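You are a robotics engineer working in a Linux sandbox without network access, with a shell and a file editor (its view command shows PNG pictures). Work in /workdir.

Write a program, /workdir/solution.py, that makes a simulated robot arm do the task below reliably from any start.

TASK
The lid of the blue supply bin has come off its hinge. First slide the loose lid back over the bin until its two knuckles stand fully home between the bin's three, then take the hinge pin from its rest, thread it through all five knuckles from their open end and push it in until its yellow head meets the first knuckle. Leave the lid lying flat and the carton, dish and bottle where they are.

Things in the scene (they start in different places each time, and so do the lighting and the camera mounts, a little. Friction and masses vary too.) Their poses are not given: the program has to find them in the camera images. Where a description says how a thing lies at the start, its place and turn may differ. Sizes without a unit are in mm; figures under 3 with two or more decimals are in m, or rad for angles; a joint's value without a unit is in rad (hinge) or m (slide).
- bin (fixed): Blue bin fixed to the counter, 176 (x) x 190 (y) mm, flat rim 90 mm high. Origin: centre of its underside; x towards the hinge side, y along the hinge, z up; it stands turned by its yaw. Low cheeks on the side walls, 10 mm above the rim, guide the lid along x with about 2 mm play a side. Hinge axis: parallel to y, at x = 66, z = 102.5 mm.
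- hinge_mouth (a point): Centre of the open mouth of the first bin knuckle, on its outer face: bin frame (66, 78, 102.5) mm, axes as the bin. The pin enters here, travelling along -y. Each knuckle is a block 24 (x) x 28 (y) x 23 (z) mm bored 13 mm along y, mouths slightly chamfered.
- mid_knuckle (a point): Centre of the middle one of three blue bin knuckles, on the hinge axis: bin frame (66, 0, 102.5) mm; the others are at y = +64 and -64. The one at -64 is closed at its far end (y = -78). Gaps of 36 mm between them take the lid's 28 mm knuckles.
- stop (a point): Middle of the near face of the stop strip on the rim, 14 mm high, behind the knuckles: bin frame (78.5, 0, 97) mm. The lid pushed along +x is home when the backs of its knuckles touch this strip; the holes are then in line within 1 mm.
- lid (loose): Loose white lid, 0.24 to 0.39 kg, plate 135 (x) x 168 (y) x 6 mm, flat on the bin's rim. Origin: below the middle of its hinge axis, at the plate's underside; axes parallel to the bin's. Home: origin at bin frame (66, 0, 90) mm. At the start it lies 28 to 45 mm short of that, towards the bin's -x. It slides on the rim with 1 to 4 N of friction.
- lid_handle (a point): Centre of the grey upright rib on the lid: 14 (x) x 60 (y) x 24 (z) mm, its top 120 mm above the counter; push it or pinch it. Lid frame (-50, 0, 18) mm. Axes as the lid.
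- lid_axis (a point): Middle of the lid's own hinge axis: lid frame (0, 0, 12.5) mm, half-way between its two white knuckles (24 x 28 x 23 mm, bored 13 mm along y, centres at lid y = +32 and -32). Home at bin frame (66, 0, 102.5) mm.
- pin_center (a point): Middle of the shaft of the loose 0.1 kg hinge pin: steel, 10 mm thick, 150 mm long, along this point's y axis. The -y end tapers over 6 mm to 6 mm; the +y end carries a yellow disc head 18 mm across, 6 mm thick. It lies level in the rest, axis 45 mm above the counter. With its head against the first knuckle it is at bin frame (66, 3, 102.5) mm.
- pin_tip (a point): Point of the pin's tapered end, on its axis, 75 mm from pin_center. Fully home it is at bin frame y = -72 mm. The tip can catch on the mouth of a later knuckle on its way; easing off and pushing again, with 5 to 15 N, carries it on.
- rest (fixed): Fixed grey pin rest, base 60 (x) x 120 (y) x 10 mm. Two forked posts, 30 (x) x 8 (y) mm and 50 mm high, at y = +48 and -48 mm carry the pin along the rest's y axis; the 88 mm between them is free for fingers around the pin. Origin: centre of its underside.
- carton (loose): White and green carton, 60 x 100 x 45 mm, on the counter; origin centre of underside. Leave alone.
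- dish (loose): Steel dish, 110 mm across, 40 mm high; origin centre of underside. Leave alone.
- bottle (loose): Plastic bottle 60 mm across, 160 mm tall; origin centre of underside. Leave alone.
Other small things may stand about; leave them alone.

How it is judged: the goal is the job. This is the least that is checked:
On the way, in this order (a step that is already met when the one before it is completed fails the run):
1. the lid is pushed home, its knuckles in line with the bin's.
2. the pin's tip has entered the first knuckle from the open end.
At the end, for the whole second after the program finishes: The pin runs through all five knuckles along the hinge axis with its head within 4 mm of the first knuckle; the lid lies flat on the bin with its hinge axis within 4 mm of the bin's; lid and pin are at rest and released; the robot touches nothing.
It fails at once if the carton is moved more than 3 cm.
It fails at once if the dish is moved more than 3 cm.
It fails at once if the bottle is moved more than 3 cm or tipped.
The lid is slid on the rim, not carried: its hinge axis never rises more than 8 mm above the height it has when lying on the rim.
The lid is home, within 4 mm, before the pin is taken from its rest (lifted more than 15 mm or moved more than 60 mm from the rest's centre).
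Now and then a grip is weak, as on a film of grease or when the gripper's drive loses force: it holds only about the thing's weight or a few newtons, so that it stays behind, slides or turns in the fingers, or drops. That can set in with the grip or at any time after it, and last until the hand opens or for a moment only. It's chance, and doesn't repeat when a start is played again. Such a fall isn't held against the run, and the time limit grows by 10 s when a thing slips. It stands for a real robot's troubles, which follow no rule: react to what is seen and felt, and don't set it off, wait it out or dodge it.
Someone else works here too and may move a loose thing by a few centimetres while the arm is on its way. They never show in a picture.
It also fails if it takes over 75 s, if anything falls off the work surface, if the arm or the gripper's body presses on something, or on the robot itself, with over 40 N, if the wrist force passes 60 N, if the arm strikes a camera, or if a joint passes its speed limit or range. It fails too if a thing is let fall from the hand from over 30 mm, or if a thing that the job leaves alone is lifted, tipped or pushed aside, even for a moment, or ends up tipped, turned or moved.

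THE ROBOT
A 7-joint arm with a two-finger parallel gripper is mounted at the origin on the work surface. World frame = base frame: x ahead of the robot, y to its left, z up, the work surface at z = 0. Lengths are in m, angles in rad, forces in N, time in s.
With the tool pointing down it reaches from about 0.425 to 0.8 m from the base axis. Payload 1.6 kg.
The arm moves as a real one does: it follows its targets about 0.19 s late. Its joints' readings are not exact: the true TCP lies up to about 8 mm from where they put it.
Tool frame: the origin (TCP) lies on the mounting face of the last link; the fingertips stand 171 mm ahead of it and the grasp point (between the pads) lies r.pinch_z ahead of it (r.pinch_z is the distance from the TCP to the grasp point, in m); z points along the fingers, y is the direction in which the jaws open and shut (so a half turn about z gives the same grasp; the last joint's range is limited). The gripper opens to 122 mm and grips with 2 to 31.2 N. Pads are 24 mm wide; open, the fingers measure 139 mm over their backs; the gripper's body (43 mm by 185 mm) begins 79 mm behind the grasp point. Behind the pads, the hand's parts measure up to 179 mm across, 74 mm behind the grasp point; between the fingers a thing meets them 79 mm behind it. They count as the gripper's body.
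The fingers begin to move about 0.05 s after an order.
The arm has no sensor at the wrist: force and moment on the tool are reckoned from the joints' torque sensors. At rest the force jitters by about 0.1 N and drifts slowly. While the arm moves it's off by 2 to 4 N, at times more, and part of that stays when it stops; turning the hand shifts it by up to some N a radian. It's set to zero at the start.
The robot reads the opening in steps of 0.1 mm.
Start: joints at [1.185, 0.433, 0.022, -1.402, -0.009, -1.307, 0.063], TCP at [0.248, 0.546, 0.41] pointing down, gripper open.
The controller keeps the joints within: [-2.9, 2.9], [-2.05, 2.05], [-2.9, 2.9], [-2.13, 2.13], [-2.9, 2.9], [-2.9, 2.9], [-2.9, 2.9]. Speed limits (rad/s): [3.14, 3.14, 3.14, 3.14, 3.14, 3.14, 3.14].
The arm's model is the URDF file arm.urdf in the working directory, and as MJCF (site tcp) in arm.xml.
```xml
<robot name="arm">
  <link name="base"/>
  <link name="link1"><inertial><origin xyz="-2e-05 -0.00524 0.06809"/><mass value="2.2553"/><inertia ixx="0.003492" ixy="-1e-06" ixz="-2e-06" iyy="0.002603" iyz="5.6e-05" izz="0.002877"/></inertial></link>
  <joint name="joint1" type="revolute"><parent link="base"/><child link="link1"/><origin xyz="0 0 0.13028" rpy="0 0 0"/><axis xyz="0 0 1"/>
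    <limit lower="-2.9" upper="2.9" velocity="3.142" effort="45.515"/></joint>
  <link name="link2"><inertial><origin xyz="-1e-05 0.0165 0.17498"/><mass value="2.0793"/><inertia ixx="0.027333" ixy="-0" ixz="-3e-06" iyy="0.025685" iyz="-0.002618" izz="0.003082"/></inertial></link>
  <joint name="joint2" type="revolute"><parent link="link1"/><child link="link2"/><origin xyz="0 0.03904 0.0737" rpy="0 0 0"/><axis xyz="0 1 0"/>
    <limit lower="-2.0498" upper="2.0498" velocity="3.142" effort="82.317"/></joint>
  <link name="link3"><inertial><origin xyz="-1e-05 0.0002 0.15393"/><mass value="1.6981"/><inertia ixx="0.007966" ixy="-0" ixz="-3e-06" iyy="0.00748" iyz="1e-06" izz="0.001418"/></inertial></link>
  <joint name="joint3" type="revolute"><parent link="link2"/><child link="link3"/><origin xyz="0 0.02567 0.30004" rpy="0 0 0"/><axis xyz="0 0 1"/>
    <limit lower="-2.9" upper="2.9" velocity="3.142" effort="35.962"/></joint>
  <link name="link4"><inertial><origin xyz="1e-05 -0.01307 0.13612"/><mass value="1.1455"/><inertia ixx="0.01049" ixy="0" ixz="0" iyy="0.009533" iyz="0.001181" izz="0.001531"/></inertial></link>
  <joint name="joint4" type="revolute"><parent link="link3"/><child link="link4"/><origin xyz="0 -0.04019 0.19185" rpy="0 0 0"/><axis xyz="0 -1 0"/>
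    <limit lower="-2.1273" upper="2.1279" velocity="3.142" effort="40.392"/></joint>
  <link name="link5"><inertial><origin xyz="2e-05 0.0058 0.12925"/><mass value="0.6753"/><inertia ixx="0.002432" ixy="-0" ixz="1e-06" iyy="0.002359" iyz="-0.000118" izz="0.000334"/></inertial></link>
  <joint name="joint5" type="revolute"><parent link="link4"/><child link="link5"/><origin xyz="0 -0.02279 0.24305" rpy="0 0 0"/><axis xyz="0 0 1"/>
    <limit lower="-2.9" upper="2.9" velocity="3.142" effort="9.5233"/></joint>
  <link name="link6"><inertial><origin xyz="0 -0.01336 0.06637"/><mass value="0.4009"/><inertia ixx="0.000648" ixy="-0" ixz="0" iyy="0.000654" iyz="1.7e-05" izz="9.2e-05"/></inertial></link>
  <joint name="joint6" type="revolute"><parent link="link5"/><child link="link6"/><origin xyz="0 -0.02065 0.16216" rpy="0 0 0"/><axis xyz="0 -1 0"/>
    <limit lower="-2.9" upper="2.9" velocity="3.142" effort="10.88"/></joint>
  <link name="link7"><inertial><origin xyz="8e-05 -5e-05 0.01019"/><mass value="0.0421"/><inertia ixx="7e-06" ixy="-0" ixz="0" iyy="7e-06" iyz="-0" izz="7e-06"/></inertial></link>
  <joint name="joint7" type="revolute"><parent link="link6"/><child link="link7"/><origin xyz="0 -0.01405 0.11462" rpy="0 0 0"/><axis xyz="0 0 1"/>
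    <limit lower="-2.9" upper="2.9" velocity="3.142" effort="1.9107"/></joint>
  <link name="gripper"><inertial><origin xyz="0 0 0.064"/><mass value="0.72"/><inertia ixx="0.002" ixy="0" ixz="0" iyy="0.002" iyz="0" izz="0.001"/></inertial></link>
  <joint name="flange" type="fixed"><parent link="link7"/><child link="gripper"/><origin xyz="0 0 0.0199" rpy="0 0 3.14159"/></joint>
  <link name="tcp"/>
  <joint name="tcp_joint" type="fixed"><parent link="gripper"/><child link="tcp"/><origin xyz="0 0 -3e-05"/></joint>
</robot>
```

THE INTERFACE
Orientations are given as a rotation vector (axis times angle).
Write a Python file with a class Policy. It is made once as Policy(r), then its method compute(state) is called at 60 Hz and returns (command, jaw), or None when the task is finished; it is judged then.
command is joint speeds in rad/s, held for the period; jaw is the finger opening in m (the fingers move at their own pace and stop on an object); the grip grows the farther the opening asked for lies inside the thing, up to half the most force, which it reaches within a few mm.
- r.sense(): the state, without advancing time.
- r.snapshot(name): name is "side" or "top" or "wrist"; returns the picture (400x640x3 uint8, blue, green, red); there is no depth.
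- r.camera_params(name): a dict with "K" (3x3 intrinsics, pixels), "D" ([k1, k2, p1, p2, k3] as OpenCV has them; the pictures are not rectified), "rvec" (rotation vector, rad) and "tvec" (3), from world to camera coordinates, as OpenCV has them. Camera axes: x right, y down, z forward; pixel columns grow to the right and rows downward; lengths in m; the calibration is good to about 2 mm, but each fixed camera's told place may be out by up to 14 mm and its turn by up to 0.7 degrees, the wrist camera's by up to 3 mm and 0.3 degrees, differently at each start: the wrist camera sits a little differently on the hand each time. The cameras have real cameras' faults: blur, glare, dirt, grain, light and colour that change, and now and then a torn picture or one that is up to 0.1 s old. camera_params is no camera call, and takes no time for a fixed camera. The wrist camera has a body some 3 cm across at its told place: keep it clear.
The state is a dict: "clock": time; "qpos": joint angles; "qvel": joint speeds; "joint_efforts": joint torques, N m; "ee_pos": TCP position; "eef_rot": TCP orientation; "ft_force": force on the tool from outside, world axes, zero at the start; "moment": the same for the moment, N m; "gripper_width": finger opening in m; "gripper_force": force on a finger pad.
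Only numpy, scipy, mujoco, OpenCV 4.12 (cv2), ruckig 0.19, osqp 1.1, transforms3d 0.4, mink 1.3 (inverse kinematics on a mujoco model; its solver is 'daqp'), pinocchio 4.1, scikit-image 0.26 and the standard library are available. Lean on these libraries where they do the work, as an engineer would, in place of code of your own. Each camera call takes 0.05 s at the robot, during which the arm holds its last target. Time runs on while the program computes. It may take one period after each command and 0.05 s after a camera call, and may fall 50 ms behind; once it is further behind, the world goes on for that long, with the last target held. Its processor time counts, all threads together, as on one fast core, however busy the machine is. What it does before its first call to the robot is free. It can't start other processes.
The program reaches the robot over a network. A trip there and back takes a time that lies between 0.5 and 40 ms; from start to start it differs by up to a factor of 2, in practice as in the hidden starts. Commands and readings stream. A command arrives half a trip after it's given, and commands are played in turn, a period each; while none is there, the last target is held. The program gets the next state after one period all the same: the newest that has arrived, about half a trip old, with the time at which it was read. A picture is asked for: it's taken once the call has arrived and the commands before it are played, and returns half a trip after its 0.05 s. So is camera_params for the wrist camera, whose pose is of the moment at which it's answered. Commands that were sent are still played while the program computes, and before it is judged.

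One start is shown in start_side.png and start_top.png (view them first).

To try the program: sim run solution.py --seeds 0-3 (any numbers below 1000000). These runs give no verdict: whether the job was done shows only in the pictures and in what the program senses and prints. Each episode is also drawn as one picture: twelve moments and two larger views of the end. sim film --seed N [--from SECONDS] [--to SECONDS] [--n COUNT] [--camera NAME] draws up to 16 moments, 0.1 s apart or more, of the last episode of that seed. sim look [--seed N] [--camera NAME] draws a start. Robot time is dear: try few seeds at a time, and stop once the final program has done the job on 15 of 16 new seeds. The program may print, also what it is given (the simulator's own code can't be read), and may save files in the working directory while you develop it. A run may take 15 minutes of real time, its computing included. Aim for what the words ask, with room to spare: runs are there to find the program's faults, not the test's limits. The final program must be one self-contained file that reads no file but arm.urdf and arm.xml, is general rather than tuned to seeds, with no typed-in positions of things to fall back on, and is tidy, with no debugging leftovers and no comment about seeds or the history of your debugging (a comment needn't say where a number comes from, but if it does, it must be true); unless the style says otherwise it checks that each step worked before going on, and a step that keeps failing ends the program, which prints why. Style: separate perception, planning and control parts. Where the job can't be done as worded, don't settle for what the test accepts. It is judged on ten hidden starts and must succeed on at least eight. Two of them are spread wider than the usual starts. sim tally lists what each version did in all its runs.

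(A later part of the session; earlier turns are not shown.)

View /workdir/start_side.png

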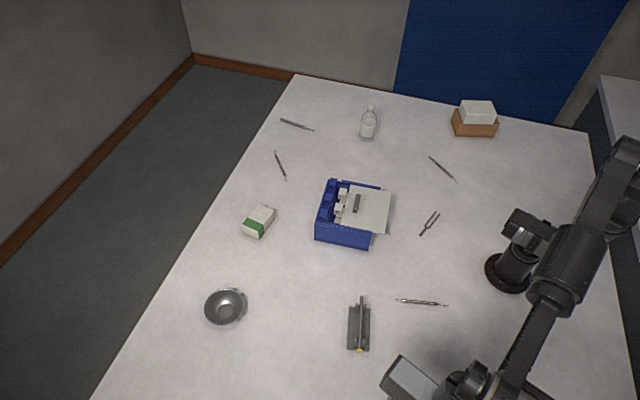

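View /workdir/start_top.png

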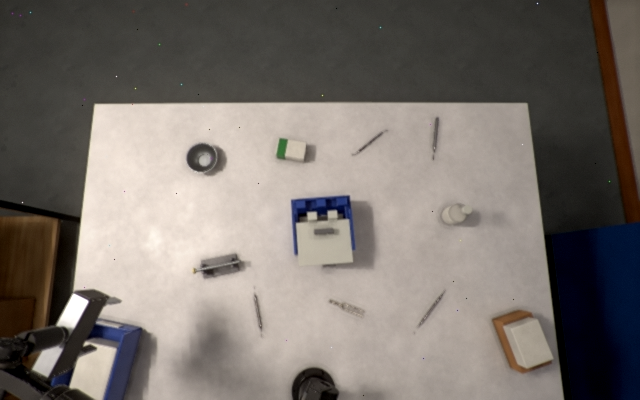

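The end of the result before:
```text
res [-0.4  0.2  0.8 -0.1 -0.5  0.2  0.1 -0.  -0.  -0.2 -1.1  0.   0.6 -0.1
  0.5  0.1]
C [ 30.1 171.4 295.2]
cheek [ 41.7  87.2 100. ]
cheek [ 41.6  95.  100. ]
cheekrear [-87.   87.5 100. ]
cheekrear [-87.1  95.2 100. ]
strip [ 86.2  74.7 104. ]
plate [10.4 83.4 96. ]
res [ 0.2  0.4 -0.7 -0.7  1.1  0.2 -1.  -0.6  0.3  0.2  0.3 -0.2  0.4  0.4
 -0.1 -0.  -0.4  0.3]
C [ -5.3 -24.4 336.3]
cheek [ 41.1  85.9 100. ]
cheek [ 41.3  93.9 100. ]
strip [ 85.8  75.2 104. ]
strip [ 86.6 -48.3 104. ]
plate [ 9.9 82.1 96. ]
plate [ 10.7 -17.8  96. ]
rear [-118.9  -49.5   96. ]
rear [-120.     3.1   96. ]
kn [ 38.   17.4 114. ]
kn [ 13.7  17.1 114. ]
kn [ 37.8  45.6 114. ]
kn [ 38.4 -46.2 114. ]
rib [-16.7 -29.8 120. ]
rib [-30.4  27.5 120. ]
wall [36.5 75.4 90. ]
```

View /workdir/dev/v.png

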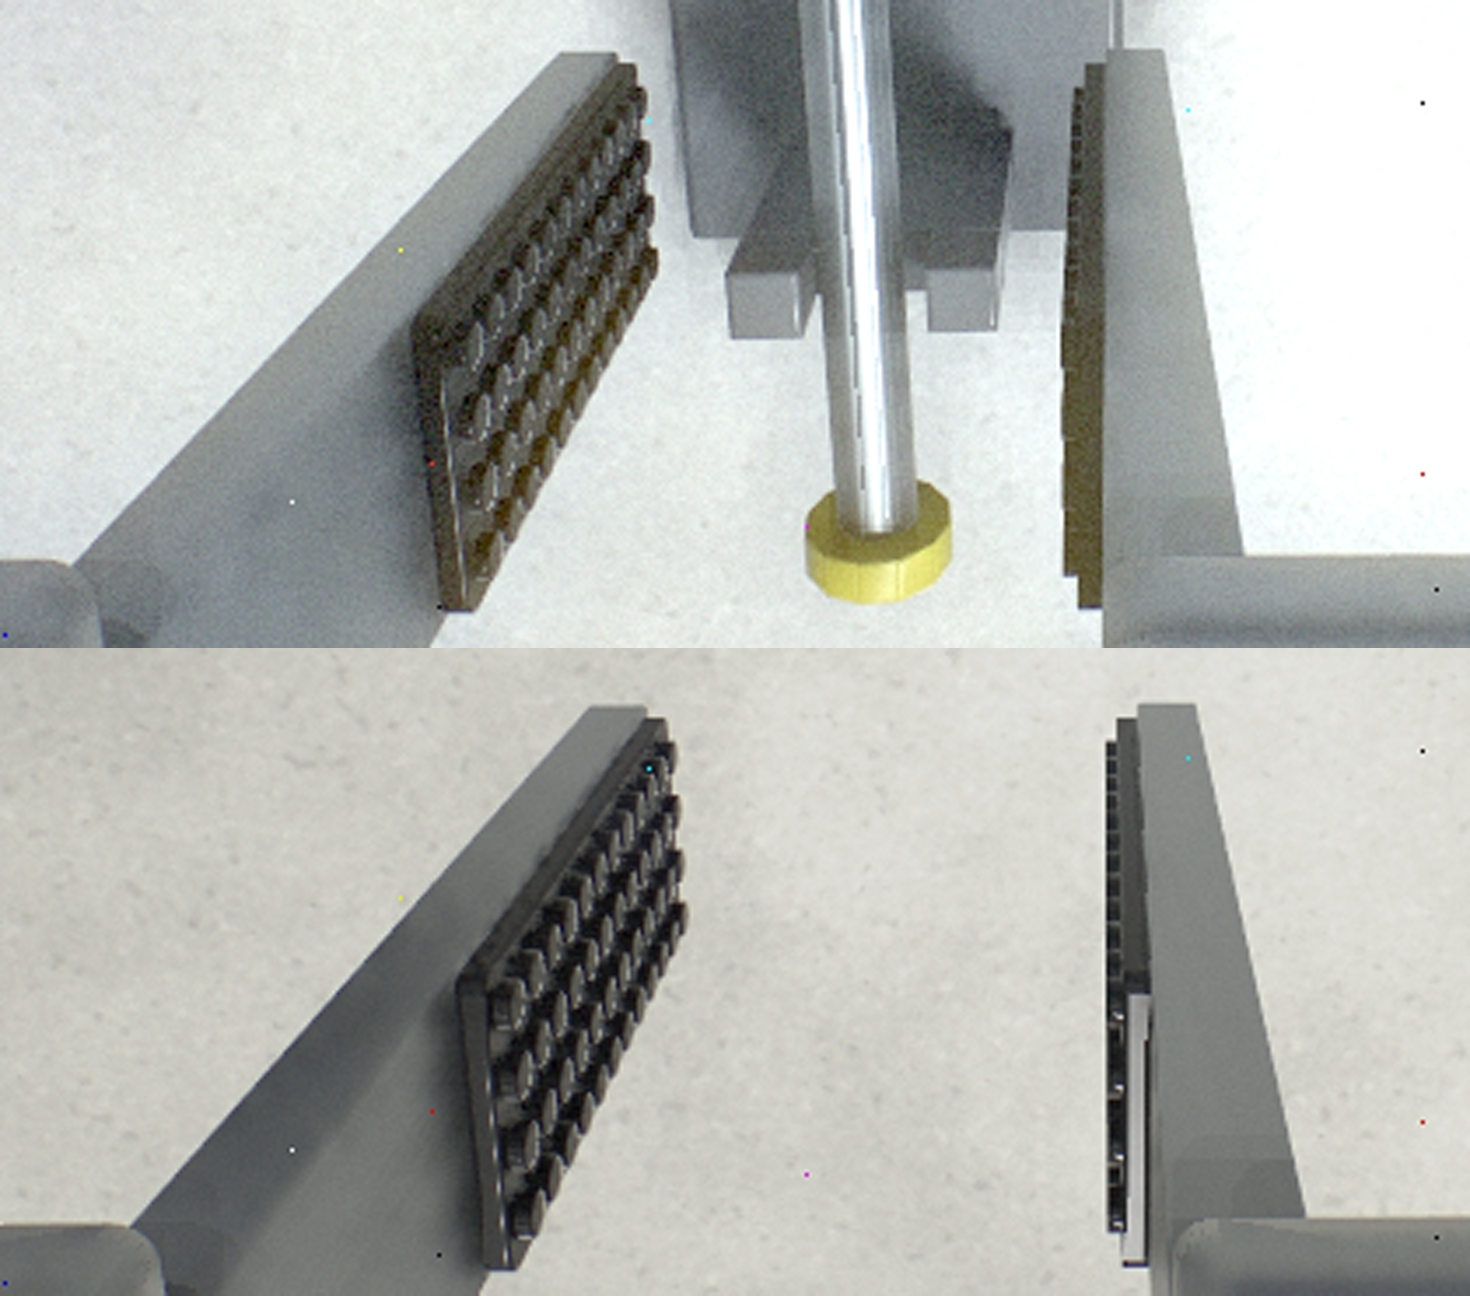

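```bash
cd /workdir; rm data/start_*; cat > dev/p2.py <<'E'
import numpy as np, pickle, time
class Policy:
    def __init__(s,r): s.r=r; s.k=0; s.D={}; s.w=0.122
    def compute(s,st):
        r=s.r; s.k+=1
        if s.k==1:
            for c in ['side','top','wrist']: s.D[c]=(r.camera_params(c),r.snapshot(c),r.sense())
            s.w=0.03
        if s.k==50:
            s.D['w30']=(r.camera_params('wrist'),r.snapshot('wrist'),r.sense())
            n='data/start_%d.pkl'%(s.D['top'][1].sum()); pickle.dump(s.D,open(n,'wb')); print(n); return None
        return np.zeros(7),s.w
E
sim run dev/p2.py --seeds 0-11 | grep -E "^seed [0-9]+:|data/" | paste - - | while read a b c d e f; do mv $f data/start_s${b%:}.pkl; done; ls data
cat > dev/q.py <<'E'
import pickle,numpy as np,cv2
Ds=[pickle.load(open(f'data/start_s{i}.pkl','rb')) for i in range(12)]
m=lambda L,n:np.vstack([np.hstack(L[i:i+n]) for i in range(0,len(L),n)])
cv2.imwrite('dev/v.png',m([d['top'][1][80:400,60:560] for d in Ds],3))
cv2.imwrite('dev/v2.png',m([d['w30'][1][170:400,0:480] for d in Ds],3))
E
python3 dev/q.py
```

View /workdir/dev/v.png

View /workdir/dev/v2.png

```text
bin_a.png
bin_b.png
bin_c.png
bin_d.png
bin_e.png
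bin_f.png
f_open.png
p1.pkl
p1_s0.pkl
pin_a.png
pin_b.png
pin_c.png
start_s0.pkl
start_s1.pkl
start_s10.pkl
start_s11.pkl
start_s2.pkl
start_s3.pkl
start_s4.pkl
start_s5.pkl
start_s6.pkl
start_s7.pkl
start_s8.pkl
start_s9.pkl
```

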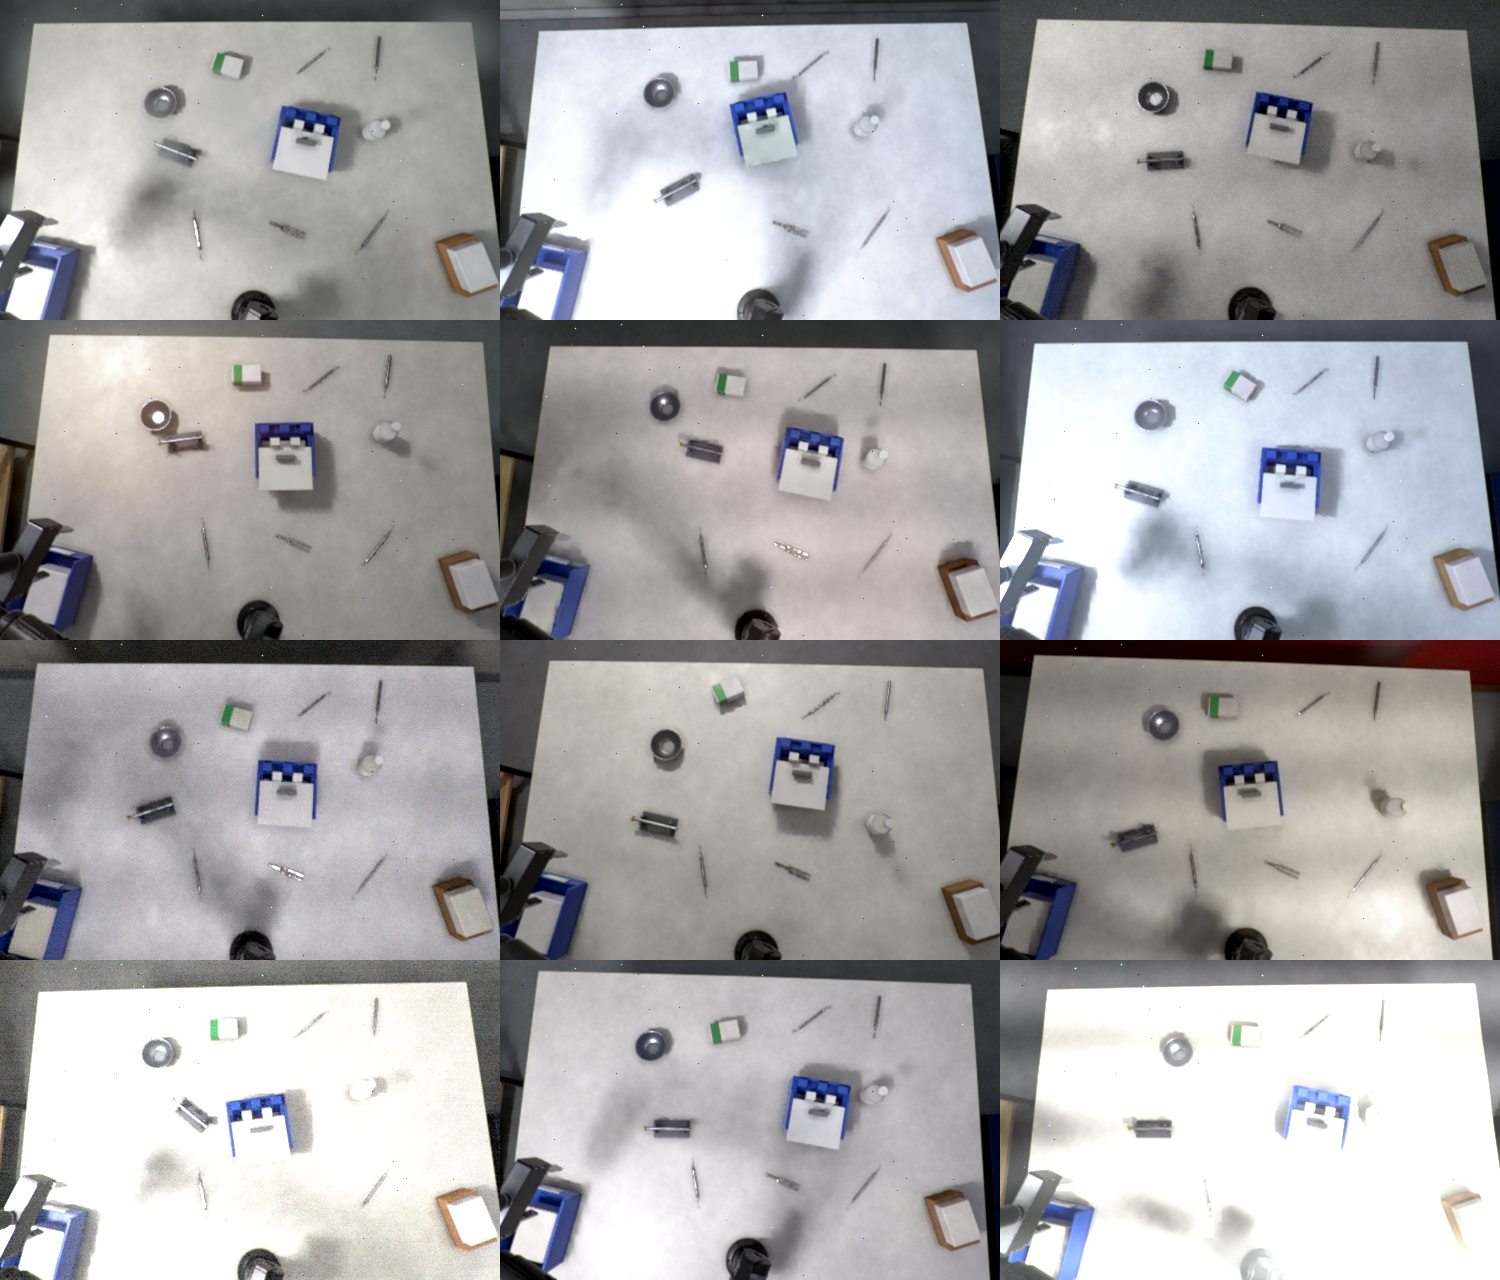

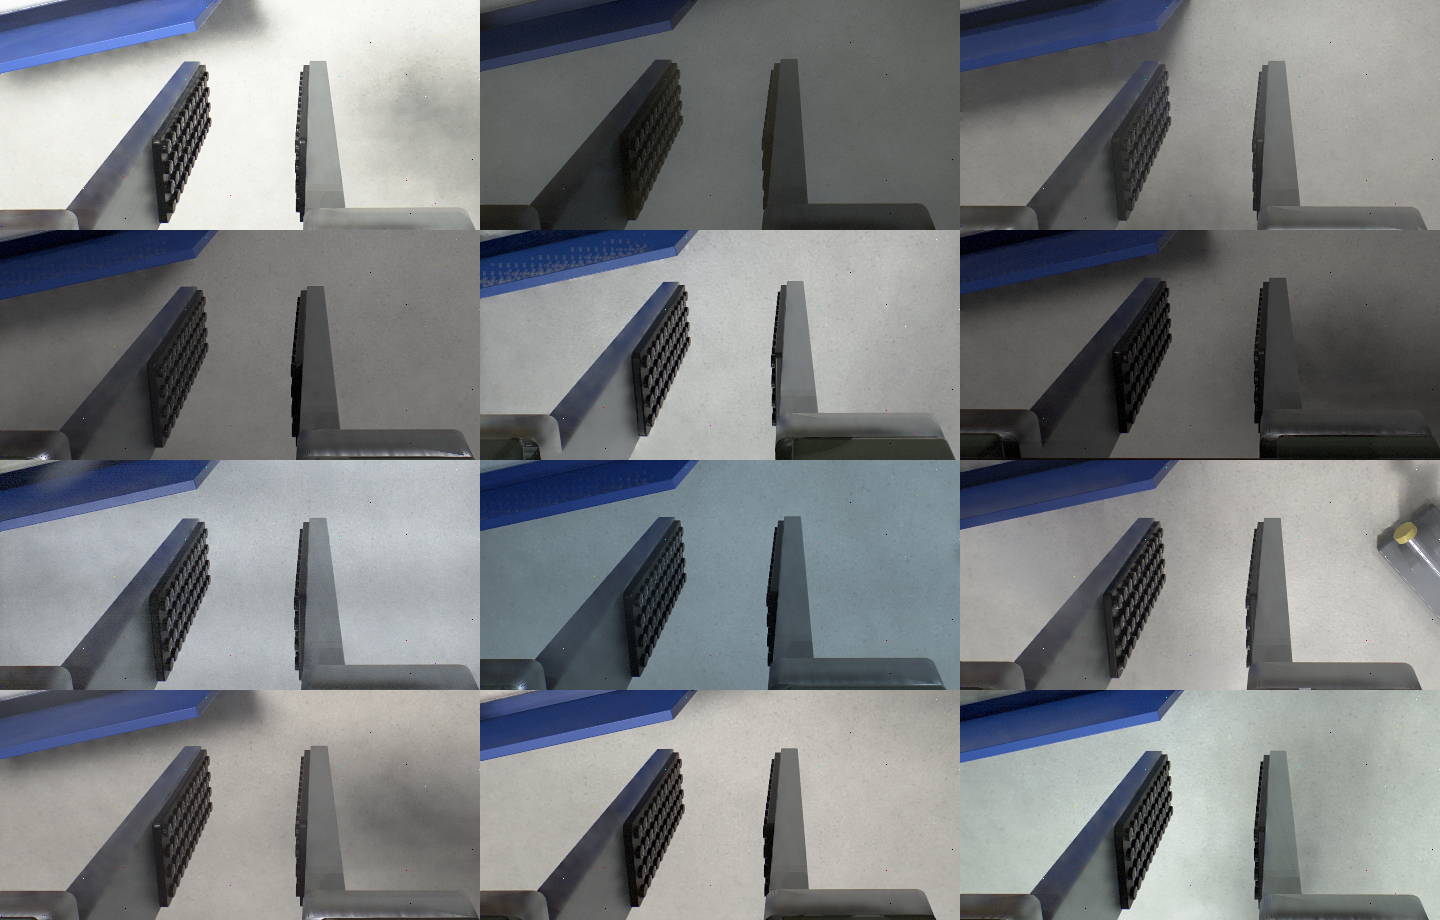

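```bash
cd /workdir; cat > dev/a_head.py <<'E'
"""Slide the bin's lid home, then thread the hinge pin through its five knuckles.

Perception  fits edge models of fingers, bin, lid and pin to the camera pictures.
Planning    turns those estimates into hand poses.
Control     follows hand poses with jerk-limited, force-guarded moves.
Policy      runs the steps in order, checks each one and repeats those that failed.

Lengths are in m. A hand pose is (x, y, z, yaw, pitch) of the grasp point: at pitch 0 the fingers
point down and the tool's x axis (the camera's side) points along yaw.
"""
import itertools
from collections import deque
from dataclasses import dataclass
from functools import cached_property

import cv2
import mink
import mujoco
import numpy as np
from ruckig import InputParameter, Ruckig, Synchronization, Trajectory
from scipy.ndimage import gaussian_filter1d
from scipy.spatial.transform import Rotation

MM = 1e-3
DT = 1 / 60
UP = np.array([0.0, 0.0, 1.0])


def box(xs, ys, zs):
    """Corners, in m, of a box whose extents are given in mm."""
    return np.array(list(itertools.product(xs, ys, zs)), float) * MM


# Bin frame. The extents of cheeks and stop strip were measured in wrist pictures.
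RIM_Z = 90 * MM
LID_HOME = np.array([66, 0, 90]) * MM
MOUTH = np.array([66, 78, 102.5]) * MM
BIN_BOXES = [box((-88, 88), (-95, 95), (0, 90)), box((78.5, 86.5), (-75, 75), (90, 104)),
             box((-88, 41.5), (87, 95), (90, 100)), box((-88, 41.5), (-95, -87), (90, 100)),
             *(box((54, 78), (y - 14, y + 14), (91, 114)) for y in (-64, 0, 64))]
# Lid frame.
LID_BOXES = [box((-150, -15), (-84, 84), (0, 6)),
             *(box((-12, 12), (y - 14, y + 14), (1, 24)) for y in (-32, 32))]
RIB_BACK_X = -57 * MM
# Pin, measured from the face of the head that meets the knuckle.
PIN_LENGTH, PIN_RADIUS, PIN_TAPER = 150 * MM, 5 * MM, 6 * MM
HEAD_RADIUS, HEAD_THICKNESS = 9 * MM, 6 * MM
BORE_PLAY = 1.5 * MM
REST_Z = 45 * MM
# Tool frame. The fingers' shape was measured in wrist pictures.
FINGERTIP_Z, PAD_HALF_WIDTH = 171 * MM, 12 * MM
JAW_OPEN = 122 * MM


class StepFailed(Exception):
    """A step could not be completed."""


@dataclass
class Frame:
    """A rigid transform from local to parent coordinates."""
    rot: np.ndarray
    pos: np.ndarray

    def __call__(self, points):
        return np.asarray(points) @ self.rot.T + self.pos

    def __matmul__(self, other):
        return Frame(self.rot @ other.rot, self(other.pos))

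    def inverse(self):
        return Frame(self.rot.T, -self.pos @ self.rot)

    @property
    def yaw(self):
        return np.arctan2(self.rot[1, 0], self.rot[0, 0])


def frame(x, y, z, yaw=0.0, pitch=0.0, roll=0.0):
    """A frame whose x axis points along yaw and rises by pitch."""
    return Frame(Rotation.from_euler("ZYX", [yaw, -pitch, roll]).as_matrix(), np.array([x, y, z], float))


def unit(v):
    return v / np.linalg.norm(v, axis=-1, keepdims=True)


def wrap(angle):
    return (angle + np.pi) % (2 * np.pi) - np.pi


E
cat > dev/b_view.py <<'E'
# ---------------------------------------------------------------------------------- perception

def camera_frame(params):
    rot = Rotation.from_rotvec(np.ravel(params["rvec"])).as_matrix()
    return Frame(rot, np.ravel(params["tvec"])).inverse()


class View:
    """A picture with its camera's pose; wrist pictures also have the tool's pose and the jaw opening."""

    def __init__(self, image, params, camera, tool=None, jaw=None):
        self.image, self.camera, self.tool, self.jaw = image, camera, tool, jaw
        self.K, self.D = np.asarray(params["K"], float), np.asarray(params["D"], float)

    def project(self, points):
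        local = self.camera.inverse()(points).reshape(-1, 3)
        local[:, 2] = np.maximum(local[:, 2], 0.01)
        if self.D.any():
            return cv2.projectPoints(local, np.zeros(3), np.zeros(3), self.K, self.D)[0][:, 0]
        return (local / local[:, 2:] @ self.K.T)[:, :2]

    def rays(self, pixels):
        xy = cv2.undistortPoints(np.asarray(pixels, float).reshape(-1, 1, 2), self.K, self.D)[:, 0]
        return unit(np.c_[xy, np.ones(len(xy))] @ self.camera.rot.T)

    def at_height(self, pixels, z):
        rays = self.rays(pixels)
        return self.camera.pos + rays * (z - self.camera.pos[2]) / rays[:, 2:]

    def pixels_per_metre(self, point):
        return self.K[0, 0] / max(self.camera.inverse()(point)[2], 0.01)

    def silhouette(self, solids):
        """Mask of the pixels covered by convex solids, each given by its corners."""
        mask = np.zeros(self.image.shape[:2], np.uint8)
        for corners in solids:
            hull = cv2.convexHull(np.round(self.project(corners) * 8).astype(np.int32))
            cv2.fillConvexPoly(mask, hull, 1, shift=3)
        return mask

    def lookup(self, mask, pixels):
        """The mask's value at each pixel; true outside the picture."""
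        u, v = np.round(pixels).astype(int).T
        inside = (u >= 0) & (u < mask.shape[1]) & (v >= 0) & (v < mask.shape[0])
        return ~inside | (mask[v * inside, u * inside] > 0)

    @cached_property
    def hand_mask(self):
        if self.tool is None:
            return self.silhouette([])
        half = self.jaw / 2 / MM
        solids = [box((-14, 22), (-95, 95), (60, 88))]
        for side in (-1, 1):
            solids.append(np.r_[box((-14, 14), (side * (half - 1), side * (half + 11)), (173, 173)),
                                box((-17, 17), (side * (half - 1), side * (half + 19)), (85, 85))])
        return self.silhouette([self.tool(s) for s in solids])

    @cached_property
    def balanced(self):
        """The picture with the light's colour taken out."""
        sample = self.image[::8, ::8].reshape(-1, 3).astype(np.float32)
        level = sample.min(axis=1)
        white = np.median(sample[level >= np.median(level)], axis=0) + 1
        return self.image * (white.mean() / white)

    @cached_property
    def grey(self):
        return cv2.cvtColor(self.balanced, cv2.COLOR_BGR2GRAY)

    @cached_property
    def red(self):
        return np.ascontiguousarray(self.balanced[..., 2])

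    @cached_property
    def blue(self):
        return self.balanced[..., 0] - self.red

    @cached_property
    def yellow(self):
        return np.minimum(self.balanced[..., 1], self.red) - self.balanced[..., 0]


@dataclass
class Edges:
    """Edge samples of a model in one view.

    place(x) gives, for model parameters x, the samples and for each a point just beside it on the
    outer side of its edge. sign is +1 if the channel is higher inside, -1 if lower, 0 if either.
    """
    view: View
    channel: np.ndarray
    sign: int
    place: callable
    span: int = 4

    def pixels(self, x):
        return self.view.project(self.place(x)[0])

    def linearise(self, x, steps):
        """Pixel, outward normal, and motion along that normal per parameter, of each sample."""
        points, along, outside = self.place(x)
        uv = self.view.project(points)
        tangent = unit(self.view.project(points + MM * along) - uv)
        normal = tangent[:, ::-1] * [1, -1]
        normal *= np.where(np.sum((self.view.project(points + MM * outside) - uv) * normal, 1) < 0, -1, 1)[:, None]
        jacobian = [np.sum((self.pixels(x + d) - uv) * normal, 1) / d.sum() for d in np.diag(steps)]
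        return uv, normal, np.transpose(jacobian)

    def response(self, uv, normal, reach):
        """Edge strength at whole-pixel offsets -reach..reach along each normal, in units of the noise."""
        across, along = np.arange(-reach - 3, reach + 4), np.arange(-self.span, self.span + 1)
        grid = (uv[:, None, None] + normal[:, None, None] * across[:, None, None]
                + (normal[:, ::-1] * [1, -1])[:, None, None] * along[:, None])
        patch = cv2.remap(self.channel, grid.reshape(len(uv), -1, 2).astype(np.float32), None,
                          cv2.INTER_LINEAR, borderMode=cv2.BORDER_REPLICATE).reshape(grid.shape[:3])
        slope = -gaussian_filter1d(patch.mean(axis=2), 0.9, axis=1, order=1)[:, 3:-3]
        noise = max(1.5 * np.median(np.abs(slope)), 0.25) if reach > 5 else self.noise
        return (np.abs(slope) if self.sign == 0 else np.maximum(self.sign * slope, 0)) / noise
E
```

```bash
cd /workdir; python3 - <<'E'
s=open('dev/b_view.py').read()
s=s[:s.index('@dataclass\nclass Edges')]
s=s.replace('''        half = self.jaw / 2 / MM
        solids = [box((-14, 22), (-95, 95), (60, 88))]
        for side in (-1, 1):
            solids.append(np.r_[box((-14, 14), (side * (half - 1), side * (half + 11)), (173, 173)),
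                                box((-17, 17), (side * (half - 1), side * (half + 19)), (85, 85))])
        return self.silhouette([self.tool(s) for s in solids])
''','''        half = self.jaw / 2 / MM
        solids = [box((-13, 13), (side * (half - 1.5), side * (half + 10)), (80, 173)) for side in (-1, 1)]
        return self.silhouette([self.tool(s) for s in solids + [box((-22, 22), (-95, 95), (60, 86))]])
''')
s+='''    @cached_property
    def noise(self):
        """Slope, in grey levels per pixel, that grain and surface texture alone produce."""
        grain = np.median(np.abs(self.grey[::4, 2:] - self.grey[::4, :-2]))
        return 0.1 + 0.2 * grain + 0.004 * np.median(self.grey[::8, ::8])


def left_normals(view, points, tangents):
    """Pixel of each edge sample and the unit normal to its edge in the picture."""
    uv = view.project(points)
    return uv, unit(view.project(points + MM * tangents) - uv)[:, ::-1] * [1, -1]


@dataclass
class Edges:
    """Edge samples of a model in one view.

    place(x) gives the samples and their tangents for model parameters x, with the outside to the left.
    sign is +1 if the channel is higher inside, -1 if it is lower, and 0 if it may be either.
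    """
    view: View
    channel: np.ndarray
    sign: int
    place: callable
    hidden: np.ndarray
    span: int = 4
    weight: float = 1.0

    def linearise(self, x):
        """Pixel, outward normal, and motion along that normal per parameter, of each visible sample."""
        uv, normal = left_normals(self.view, *self.place(x))
        motion = [np.sum((self.view.project(self.place(x + step)[0]) - uv) * normal, axis=1) / 1e-5
                  for step in 1e-5 * np.eye(len(x))]
        seen = ~self.view.lookup(self.hidden, uv)
        return uv[seen], normal[seen], np.transpose(motion)[seen]

    def strength(self, uv, normal, reach):
        """Edge strength over the noise at offsets of -reach..reach pixels along each normal."""
        if not len(uv):
            return np.zeros((0, 2 * reach + 1))
        across, along = np.arange(-reach - 3, reach + 4), np.arange(-self.span, self.span + 1)
        grid = (uv[:, None, None] + normal[:, None, None] * across[:, None, None]
                + (normal[:, ::-1] * [1, -1])[:, None, None] * along[:, None])
        patch = cv2.remap(self.channel, grid.reshape(len(uv), -1, 2).astype(np.float32), None,
                          cv2.INTER_LINEAR, borderMode=cv2.BORDER_REPLICATE).reshape(grid.shape[:3])
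        slope = -gaussian_filter1d(patch.mean(axis=2), 0.9, axis=1, order=1)[:, 3:-3] / self.view.noise
        return np.abs(slope) if self.sign == 0 else np.maximum(self.sign * slope, 0)

    def peaks(self, uv, normal, reach):
        """Per sample and offset: whether an edge peaks there, how much it is trusted, and its exact offset."""
        s = self.strength(uv, normal, reach + 1)
        before, here, after = s[:, :-2], s[:, 1:-1], s[:, 2:]
        trust = np.where((here > before) & (here >= after), here ** 2 / (here ** 2 + 9), 0)
        shift = 0.5 * (before - after) / np.minimum(before - 2 * here + after, -1e-6)
        return trust, here, np.arange(-reach, reach + 1) + np.clip(shift, -0.5, 0.5)


def scan(groups, x, *axes):
    """The parameters, on a grid of offsets from x, at which most samples lie on edges."""
    offsets = np.stack(np.meshgrid(*axes, indexing="ij"), axis=-1).reshape(-1, len(x))
    score = np.zeros(len(offsets))
    for edges in groups:
        uv, normal, motion = edges.linearise(x)
        if not len(uv):
            continue
        shifts = np.round(offsets @ motion.T).astype(int)
        reach = min(np.abs(shifts).max() + 2, 300)
        trust = edges.peaks(uv, normal, reach)[0]
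        near = np.maximum(trust, 0.7 * maximum_filter1d(trust, 3, axis=1))
        score += edges.weight * near[np.arange(len(uv)), np.clip(shifts + reach, 0, 2 * reach)].sum(axis=1)
    return x + offsets[np.argmax(score)]


def refine(groups, x, sigma, reaches, prior=None):
    """Robust least-squares fit to the nearby edges; also gives each group's share of matched samples."""
    prior = x if prior is None else prior
    stiffness = np.diag((2.0 / np.asarray(sigma)) ** 2)
    for reach in reaches:
        found = []
        for edges in groups:
            uv, normal, motion = edges.linearise(x)
            trust, strength, offset = edges.peaks(uv, normal, reach)
            best = np.argmax((trust > 0) * np.sqrt(strength) * np.exp(-(offset / reach) ** 2), axis=1)
            rows = np.arange(len(uv))
            found.append((motion, offset[rows, best], trust[rows, best], np.full(len(uv), edges.weight)))
        motion, offset, trust, weight = (np.concatenate(part) for part in zip(*found))
        step = np.zeros(len(x))
        for scale in np.geomspace(reach, max(reach / 5, 0.6), 6):
            weighted = motion.T * (weight * trust / (1 + ((offset - motion @ step) / scale) ** 2))
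            step = np.linalg.solve(weighted @ motion + stiffness, weighted @ offset + stiffness @ (prior - x))
        x = x + step
    return x, [np.sum((np.abs(o - m @ step) < 1.2) & (t > 0.3)) / max(len(t), 1) for m, o, t, _ in found]


def sample_lines(lines, spacing):
    """Evenly spaced points and their tangents on straight lines given by their ends."""
    points, tangents = [], []
    for a, b in lines:
        count = max(round(np.linalg.norm(b - a) / spacing), 1)
        points.append(a + np.outer((np.arange(count) + 0.5) / count, b - a))
        tangents.append(np.tile(unit(b - a), (count, 1)))
    return np.concatenate(points), np.concatenate(tangents)


def box_lines(boxes):
    return [(corners[i], corners[i | bit]) for corners in boxes for i in range(8) for bit in (1, 2, 4) if not i & bit]


def outline(view, pose, x, solids, points, tangents):
    """Edges.place for those samples of a rigid body at pose(x) that lie on its silhouette."""
    body = pose(x)
    uv, normal = left_normals(view, body(points), tangents @ body.rot.T)
    mask = view.silhouette([body(s) for s in solids])
    left, right = view.lookup(mask, uv + 1.8 * normal), view.lookup(mask, uv - 1.8 * normal)
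    keep = left != right
    points, tangents = points[keep], (tangents * np.where(left, -1, 1)[:, None])[keep]

    def place(x):
        body = pose(x)
        return body(points), tangents @ body.rot.T
    return place


'''
open('dev/b_view.py','w').write(s)
s=open('dev/a_head.py').read().replace('import gaussian_filter1d','import gaussian_filter1d, maximum_filter1d'); open('dev/a_head.py','w').write(s)
E
cat > dev/util.py <<'E'
import pickle,numpy as np,cv2
np.set_printoptions(precision=2,suppress=True,linewidth=170)
def mk(S,t,wrist=True):
    p,im,st=t
    tool=S.Frame(S.Rotation.from_rotvec(st['eef_rot']).as_matrix(),st['ee_pos'])
    return S.View(im,p,S.camera_frame(p),tool if wrist else None,st['gripper_width'])
def draw(S,view,groups,x,z=1,im=None):
    if im is None:
        im=view.image.astype(float); im=np.clip(im*min(3,170/np.median(im)),0,255).astype(np.uint8); im=cv2.resize(im,None,fx=z,fy=z,interpolation=cv2.INTER_CUBIC)
    for k,e in enumerate(groups):
        if e.view is not view: continue
        uv,n,_=e.linearise(x)
        for a,b in zip(uv,n): cv2.line(im,tuple(np.round(((a+.5)*z-.5)*8).astype(int)),tuple(np.round(((a+.5+3*b)*z-.5)*8).astype(int)),[(0,0,255),(0,200,0),(255,0,255),(0,160,255)][k%4],1,cv2.LINE_AA,3)
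    return im
def mont(L,n,out='dev/v.png'):
    L=list(L)
    while len(L)%n: L.append(L[0]*0)
    cv2.imwrite(out,np.vstack([np.hstack(L[i:i+n]) for i in range(0,len(L),n)]))
E
cat dev/a_head.py dev/b_view.py > dev/S0.py; cat > dev/cal.py <<'E'
import sys; sys.path.insert(0,'dev')
import S0 as S; from S0 import *; from util import *
Ds=[pickle.load(open(f'data/start_s{i}.pkl','rb')) for i in range(12)]
# c: xf, back, seam y, pad x, heel z, carriage x
def lines(c,h,side):
    xf,b,sy,px,hz,cx=c; P=lambda x,y,z:np.array([x,side*(h+y),z])
    body=[(P(xf,b,.168),P(xf,b,.100),14),(P(xf,.004,.171),P(xf,.008,.171),2)]
    pad=[(P(px,sy,.128),P(px,sy,.166),8)]
    pad+=[(P(px,sy,hz),P(-px,sy,hz),4)] if side<0 else []
    return body,pad
def groups(v,getc,geto):
    def mkp(k):
        def place(x):
            P=[];T=[]
            for side in(-1,1):
                for a,b,n in lines(getc(x),v.jaw/2,side)[k]:
                    P.append(a+np.outer((np.arange(n)+.5)/n,b-a)); T.append(np.tile(unit(b-a)*side,(n,1)))
            return v.tool(np.concatenate(P)-geto(x)),np.concatenate(T)@v.tool.rot.T
        return place
    return [Edges(v,v.grey,0,mkp(0),v.silhouette([])),Edges(v,v.grey,0,mkp(1),v.silhouette([]))]
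c0=np.array([10.5,8.5,3.4,9.5,124,0])*MM
V=[[mk(S,d[k]) for k in('wrist','w30')] for d in Ds]; O=[];ims=[]
for vs in V:
    g=sum([groups(v,lambda x:c0,lambda x:x) for v in vs],[])
    a=np.arange(-4,4.1,.33)*MM
    x=scan(g,np.zeros(3),a,a,np.arange(-4,4.1,1)*MM); x,q=refine(g,x,[.003]*3,[3,2],np.zeros(3)); O.append(x); print(x*1e3,np.array(q))
G=[]
for i,vs in enumerate(V):
    for v in vs: G+=groups(v,lambda x:x[:6],lambda x,i=i:x[6+3*i:9+3*i])
x=np.r_[c0,np.ravel(O)]; x,q=refine(G,x,[.02]*6+[.0015]*36,[4,3,2,2],np.r_[c0,np.zeros(36)]); print(x[:6]*1e3); print(x[6:].reshape(-1,3)*1e3, np.array(q).reshape(-1,4))
mont([draw(S,V[i][k],G,x,2)[420:,:1300] for i in (0,2) for k in(0,1)],1)
E
python3 dev/cal.py
```

View /workdir/dev/v.png

```text
[ 0.66 -0.96  1.29] [0.5  1.   0.34 0.45]
[0.09 2.1  1.41] [0.67 1.   0.41 0.4 ]
[ 1.03 -0.31  0.32] [0.64 1.   0.47 0.4 ]
[-1.31 -0.07  2.12] [0.62 1.   0.41 0.45]
[-1.83  0.03 -0.02] [0.55 1.   0.41 0.55]
[-3.36 -0.59  0.01] [0.73 0.92 0.47 0.4 ]
[-0.98 -0.82  2.59] [0.55 1.   0.44 0.4 ]
[-1.03  0.87  2.09] [0.62 1.   0.44 0.4 ]
[-0.64  1.08  1.87] [0.57 0.62 0.5  0.5 ]
[-0.9  -0.12  0.81] [0.32 0.62 0.34 0.85]
[ 0.57  1.95 -0.47] [0.59 1.   0.41 0.4 ]
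[ 1.2  -0.73 -0.19] [0.77 1.   0.44 0.4 ]
[ 10.83   9.01   2.46  11.18 119.15   0.  ]
[[ 1.01 -0.81  0.79]
 [ 0.6   2.12  0.47]
 [ 1.49 -0.28 -0.06]
 [-0.82  0.01  1.35]
 [-1.24  0.05 -1.41]
 [-2.69 -0.6  -0.94]
 [-0.33 -0.71  1.62]
 [-0.57  0.88  0.9 ]
 [ 0.02  1.17  0.82]
 [-0.23 -0.79  0.05]
 [ 1.01  1.92 -1.02]
 [ 1.74 -0.67 -0.72]] [[0.45 0.93 0.5  1.  ]
 [0.62 0.77 0.5  1.  ]
 [0.64 0.79 0.47 1.  ]
 [0.64 1.   0.5  1.  ]
 [0.64 0.64 0.47 1.  ]
 [0.73 0.57 0.44 1.  ]
 [0.55 0.64 0.5  0.9 ]
 [0.43 0.69 0.5  1.  ]
 [0.57 0.85 0.5  0.95]
 [0.64 0.29 0.53 1.  ]
 [0.52 0.54 0.5  1.  ]
 [0.73 0.5  0.53 1.  ]]
```

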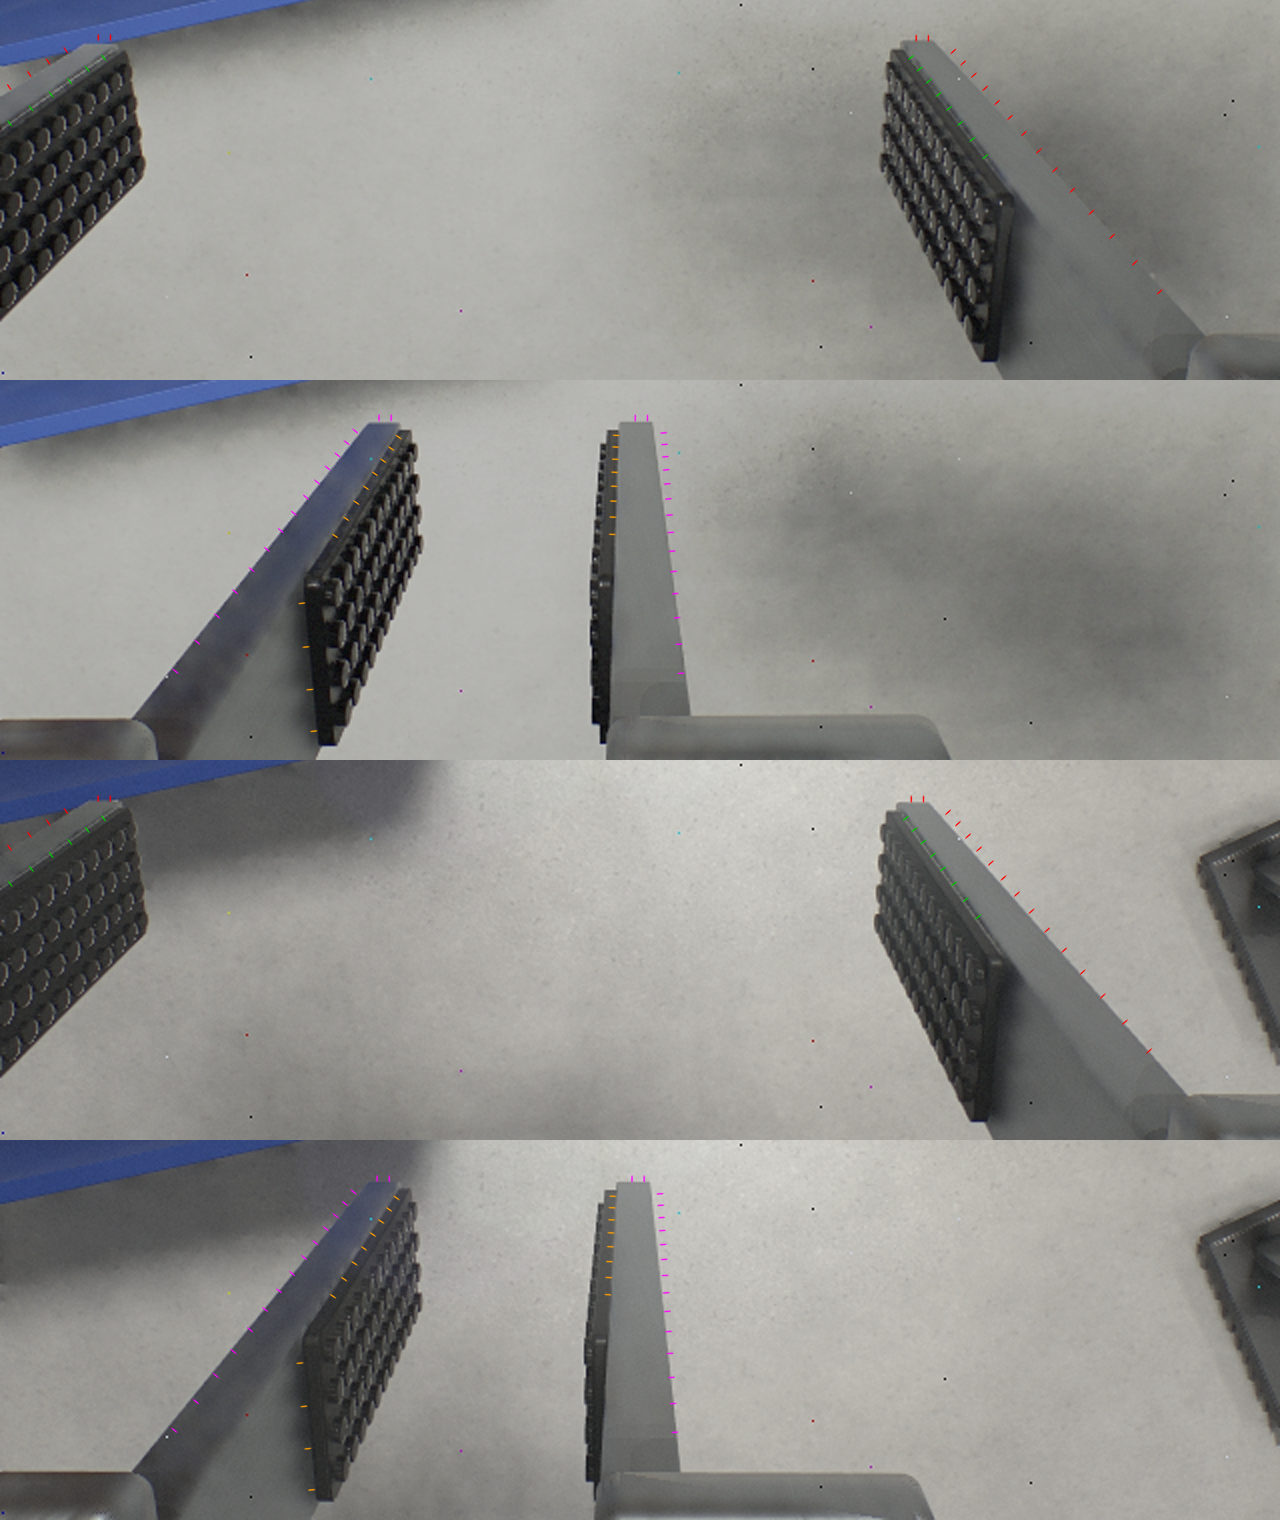

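```bash
cd /workdir; cat > dev/cal.py <<'E'
import sys; sys.path.insert(0,'dev')
import S0 as S; from S0 import *; from util import *
Ds=[pickle.load(open(f'data/start_s{i}.pkl','rb')) for i in range(12)]
def lines(c,h,side):
    xf,b,xb,bb,sy,px,hz,sy2=c; P=lambda x,y,z:np.array([x,side*(h+y),z])
    body=[(P(xf,b,.168),P(xb,bb,.100),14),(P(xf,.003,.171),P(xf,.007,.171),2)]
    pad=[(P(px,sy,.128),P(px,sy,.166),8)]
    pad+=[(P(px,sy2,hz),P(-px,sy2,hz),4)] if side<0 or h>.04 else []
    return body,pad
def groups(v,getc,geto):
    cam=v.tool.inverse()@v.camera
    def mkp(k):
        def place(x):
            P=[];T=[]
            for side in(-1,1):
                for a,b,n in lines(getc(x),v.jaw/2,side)[k]:
                    P.append(a+np.outer((np.arange(n)+.5)/n,b-a)); T.append(np.tile(unit(b-a)*side,(n,1)))
            F=v.camera@(cam@frame(*geto(x))).inverse()
            return F(np.concatenate(P)),np.concatenate(T)@F.rot.T
        return place
    return [Edges(v,v.grey,0,mkp(0),v.silhouette([])),Edges(v,v.grey,0,mkp(1),v.silhouette([]))]
c0=np.array([10.5,7.7,10.5,9.5,2.6,10.5,120,2.6])*MM
V=[[mk(S,d[k]) for k in('wrist','w30')] for d in Ds]; O=[];ims=[]; sg=[.0015]*3+[.002]*3
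for vs in V:
    g=sum([groups(v,lambda x:c0,lambda x:x) for v in vs],[])
    a=np.arange(-4,4.1,.33)*MM
    x=scan(g,np.zeros(6),a,a,np.arange(-4,4.1,1)*MM,[0],[0],[0]); x,q=refine(g,x,sg,[3,2],np.zeros(6)); O.append(x); print(x*1e3,np.array(q))
G=[]
for i,vs in enumerate(V):
    for v in vs: G+=groups(v,lambda x:x[:8],lambda x,i=i:x[8+6*i:14+6*i])
x=np.r_[c0,np.ravel(O)]; x,q=refine(G,x,[.02]*8+sg*12,[4,3,2,2],np.r_[c0,np.zeros(72)]); print(x[:8]*1e3); print(np.c_[x[8:].reshape(-1,6)*1e3, np.array(q).reshape(-1,4)])
mont([draw(S,V[i][k],G,x,2)[420:,:1300] for i in (1,9) for k in(0,1)],1)
E
python3 dev/cal.py
```

```text
[-0.81  0.33 -2.   -0.27 -0.15 -0.12] [0.7  0.68 0.88 0.65]
[ 2.09  0.44 -0.77 -0.44 -0.58  0.03] [0.82 0.82 0.88 0.75]
[-0.27 -0.97  0.06 -0.64  0.05  0.12] [0.86 0.61 0.59 0.95]
[-0.01  1.05  2.02 -0.55 -0.23  0.13] [0.91 0.76 0.75 1.  ]
[ 0.13  2.07  0.06  0.12 -0.15 -0.27] [1.   0.72 1.   0.8 ]
[-0.38  3.27  1.44 -0.82  0.14 -0.73] [0.95 0.88 0.59 0.5 ]
[-0.68  1.62 -1.52 -0.18  0.11 -0.3 ] [0.74 0.67 0.88 0.75]
[ 0.9   0.89  1.6  -0.04 -0.13  0.17] [0.9  0.59 0.62 1.  ]
[ 1.14  0.25  1.34 -0.69 -0.35  0.09] [0.76 0.65 0.56 1.  ]
[-0.87  1.15  1.33 -0.42  0.14 -0.07] [0.73 0.67 0.62 0.65]
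[ 1.83 -0.23 -0.63 -0.44 -0.56  0.08] [0.86 0.53 0.56 1.  ]
[-0.6  -0.95 -0.51 -0.32  0.35  0.18] [1.   0.5  0.62 1.  ]
[ 10.93   8.2   11.17   9.75   2.61  10.94 128.22   5.58]
[[-0.74 -1.22  0.9   0.37 -0.34  0.31  0.73  0.5   1.    0.95]
 [ 2.23 -0.69  0.43  0.05 -0.55  0.26  0.9   0.82  1.    0.85]
 [-0.06 -1.47 -0.43 -0.81  0.27  0.25  0.91  0.72  0.97  0.85]
 [ 0.14  0.34  1.72 -0.28 -0.4  -0.    1.    0.76  1.    0.95]
 [ 0.3   1.48 -1.09  0.65  0.06 -0.32  1.    0.61  1.    0.95]
 [-0.39  2.69 -0.09 -0.62  0.2  -0.75  1.    0.61  0.94  0.95]
 [-0.55  0.53 -0.65  0.4   0.18 -0.12  0.77  0.5   0.88  0.85]
 [ 1.18  0.29  0.98  0.54  0.05  0.33  0.9   0.29  1.    0.95]
 [ 1.34 -0.29  0.94 -0.69  0.    0.18  0.67  0.65  1.    0.9 ]
 [-0.83  0.27  1.17 -0.11  0.16 -0.22  0.82  0.5   1.    0.95]
 [ 2.06 -0.9  -0.96  0.08 -0.61 -0.    0.9   0.47  1.    0.95]
 [-0.35 -1.5  -1.02 -0.23  0.69  0.28  1.    0.67  1.    0.95]]
```

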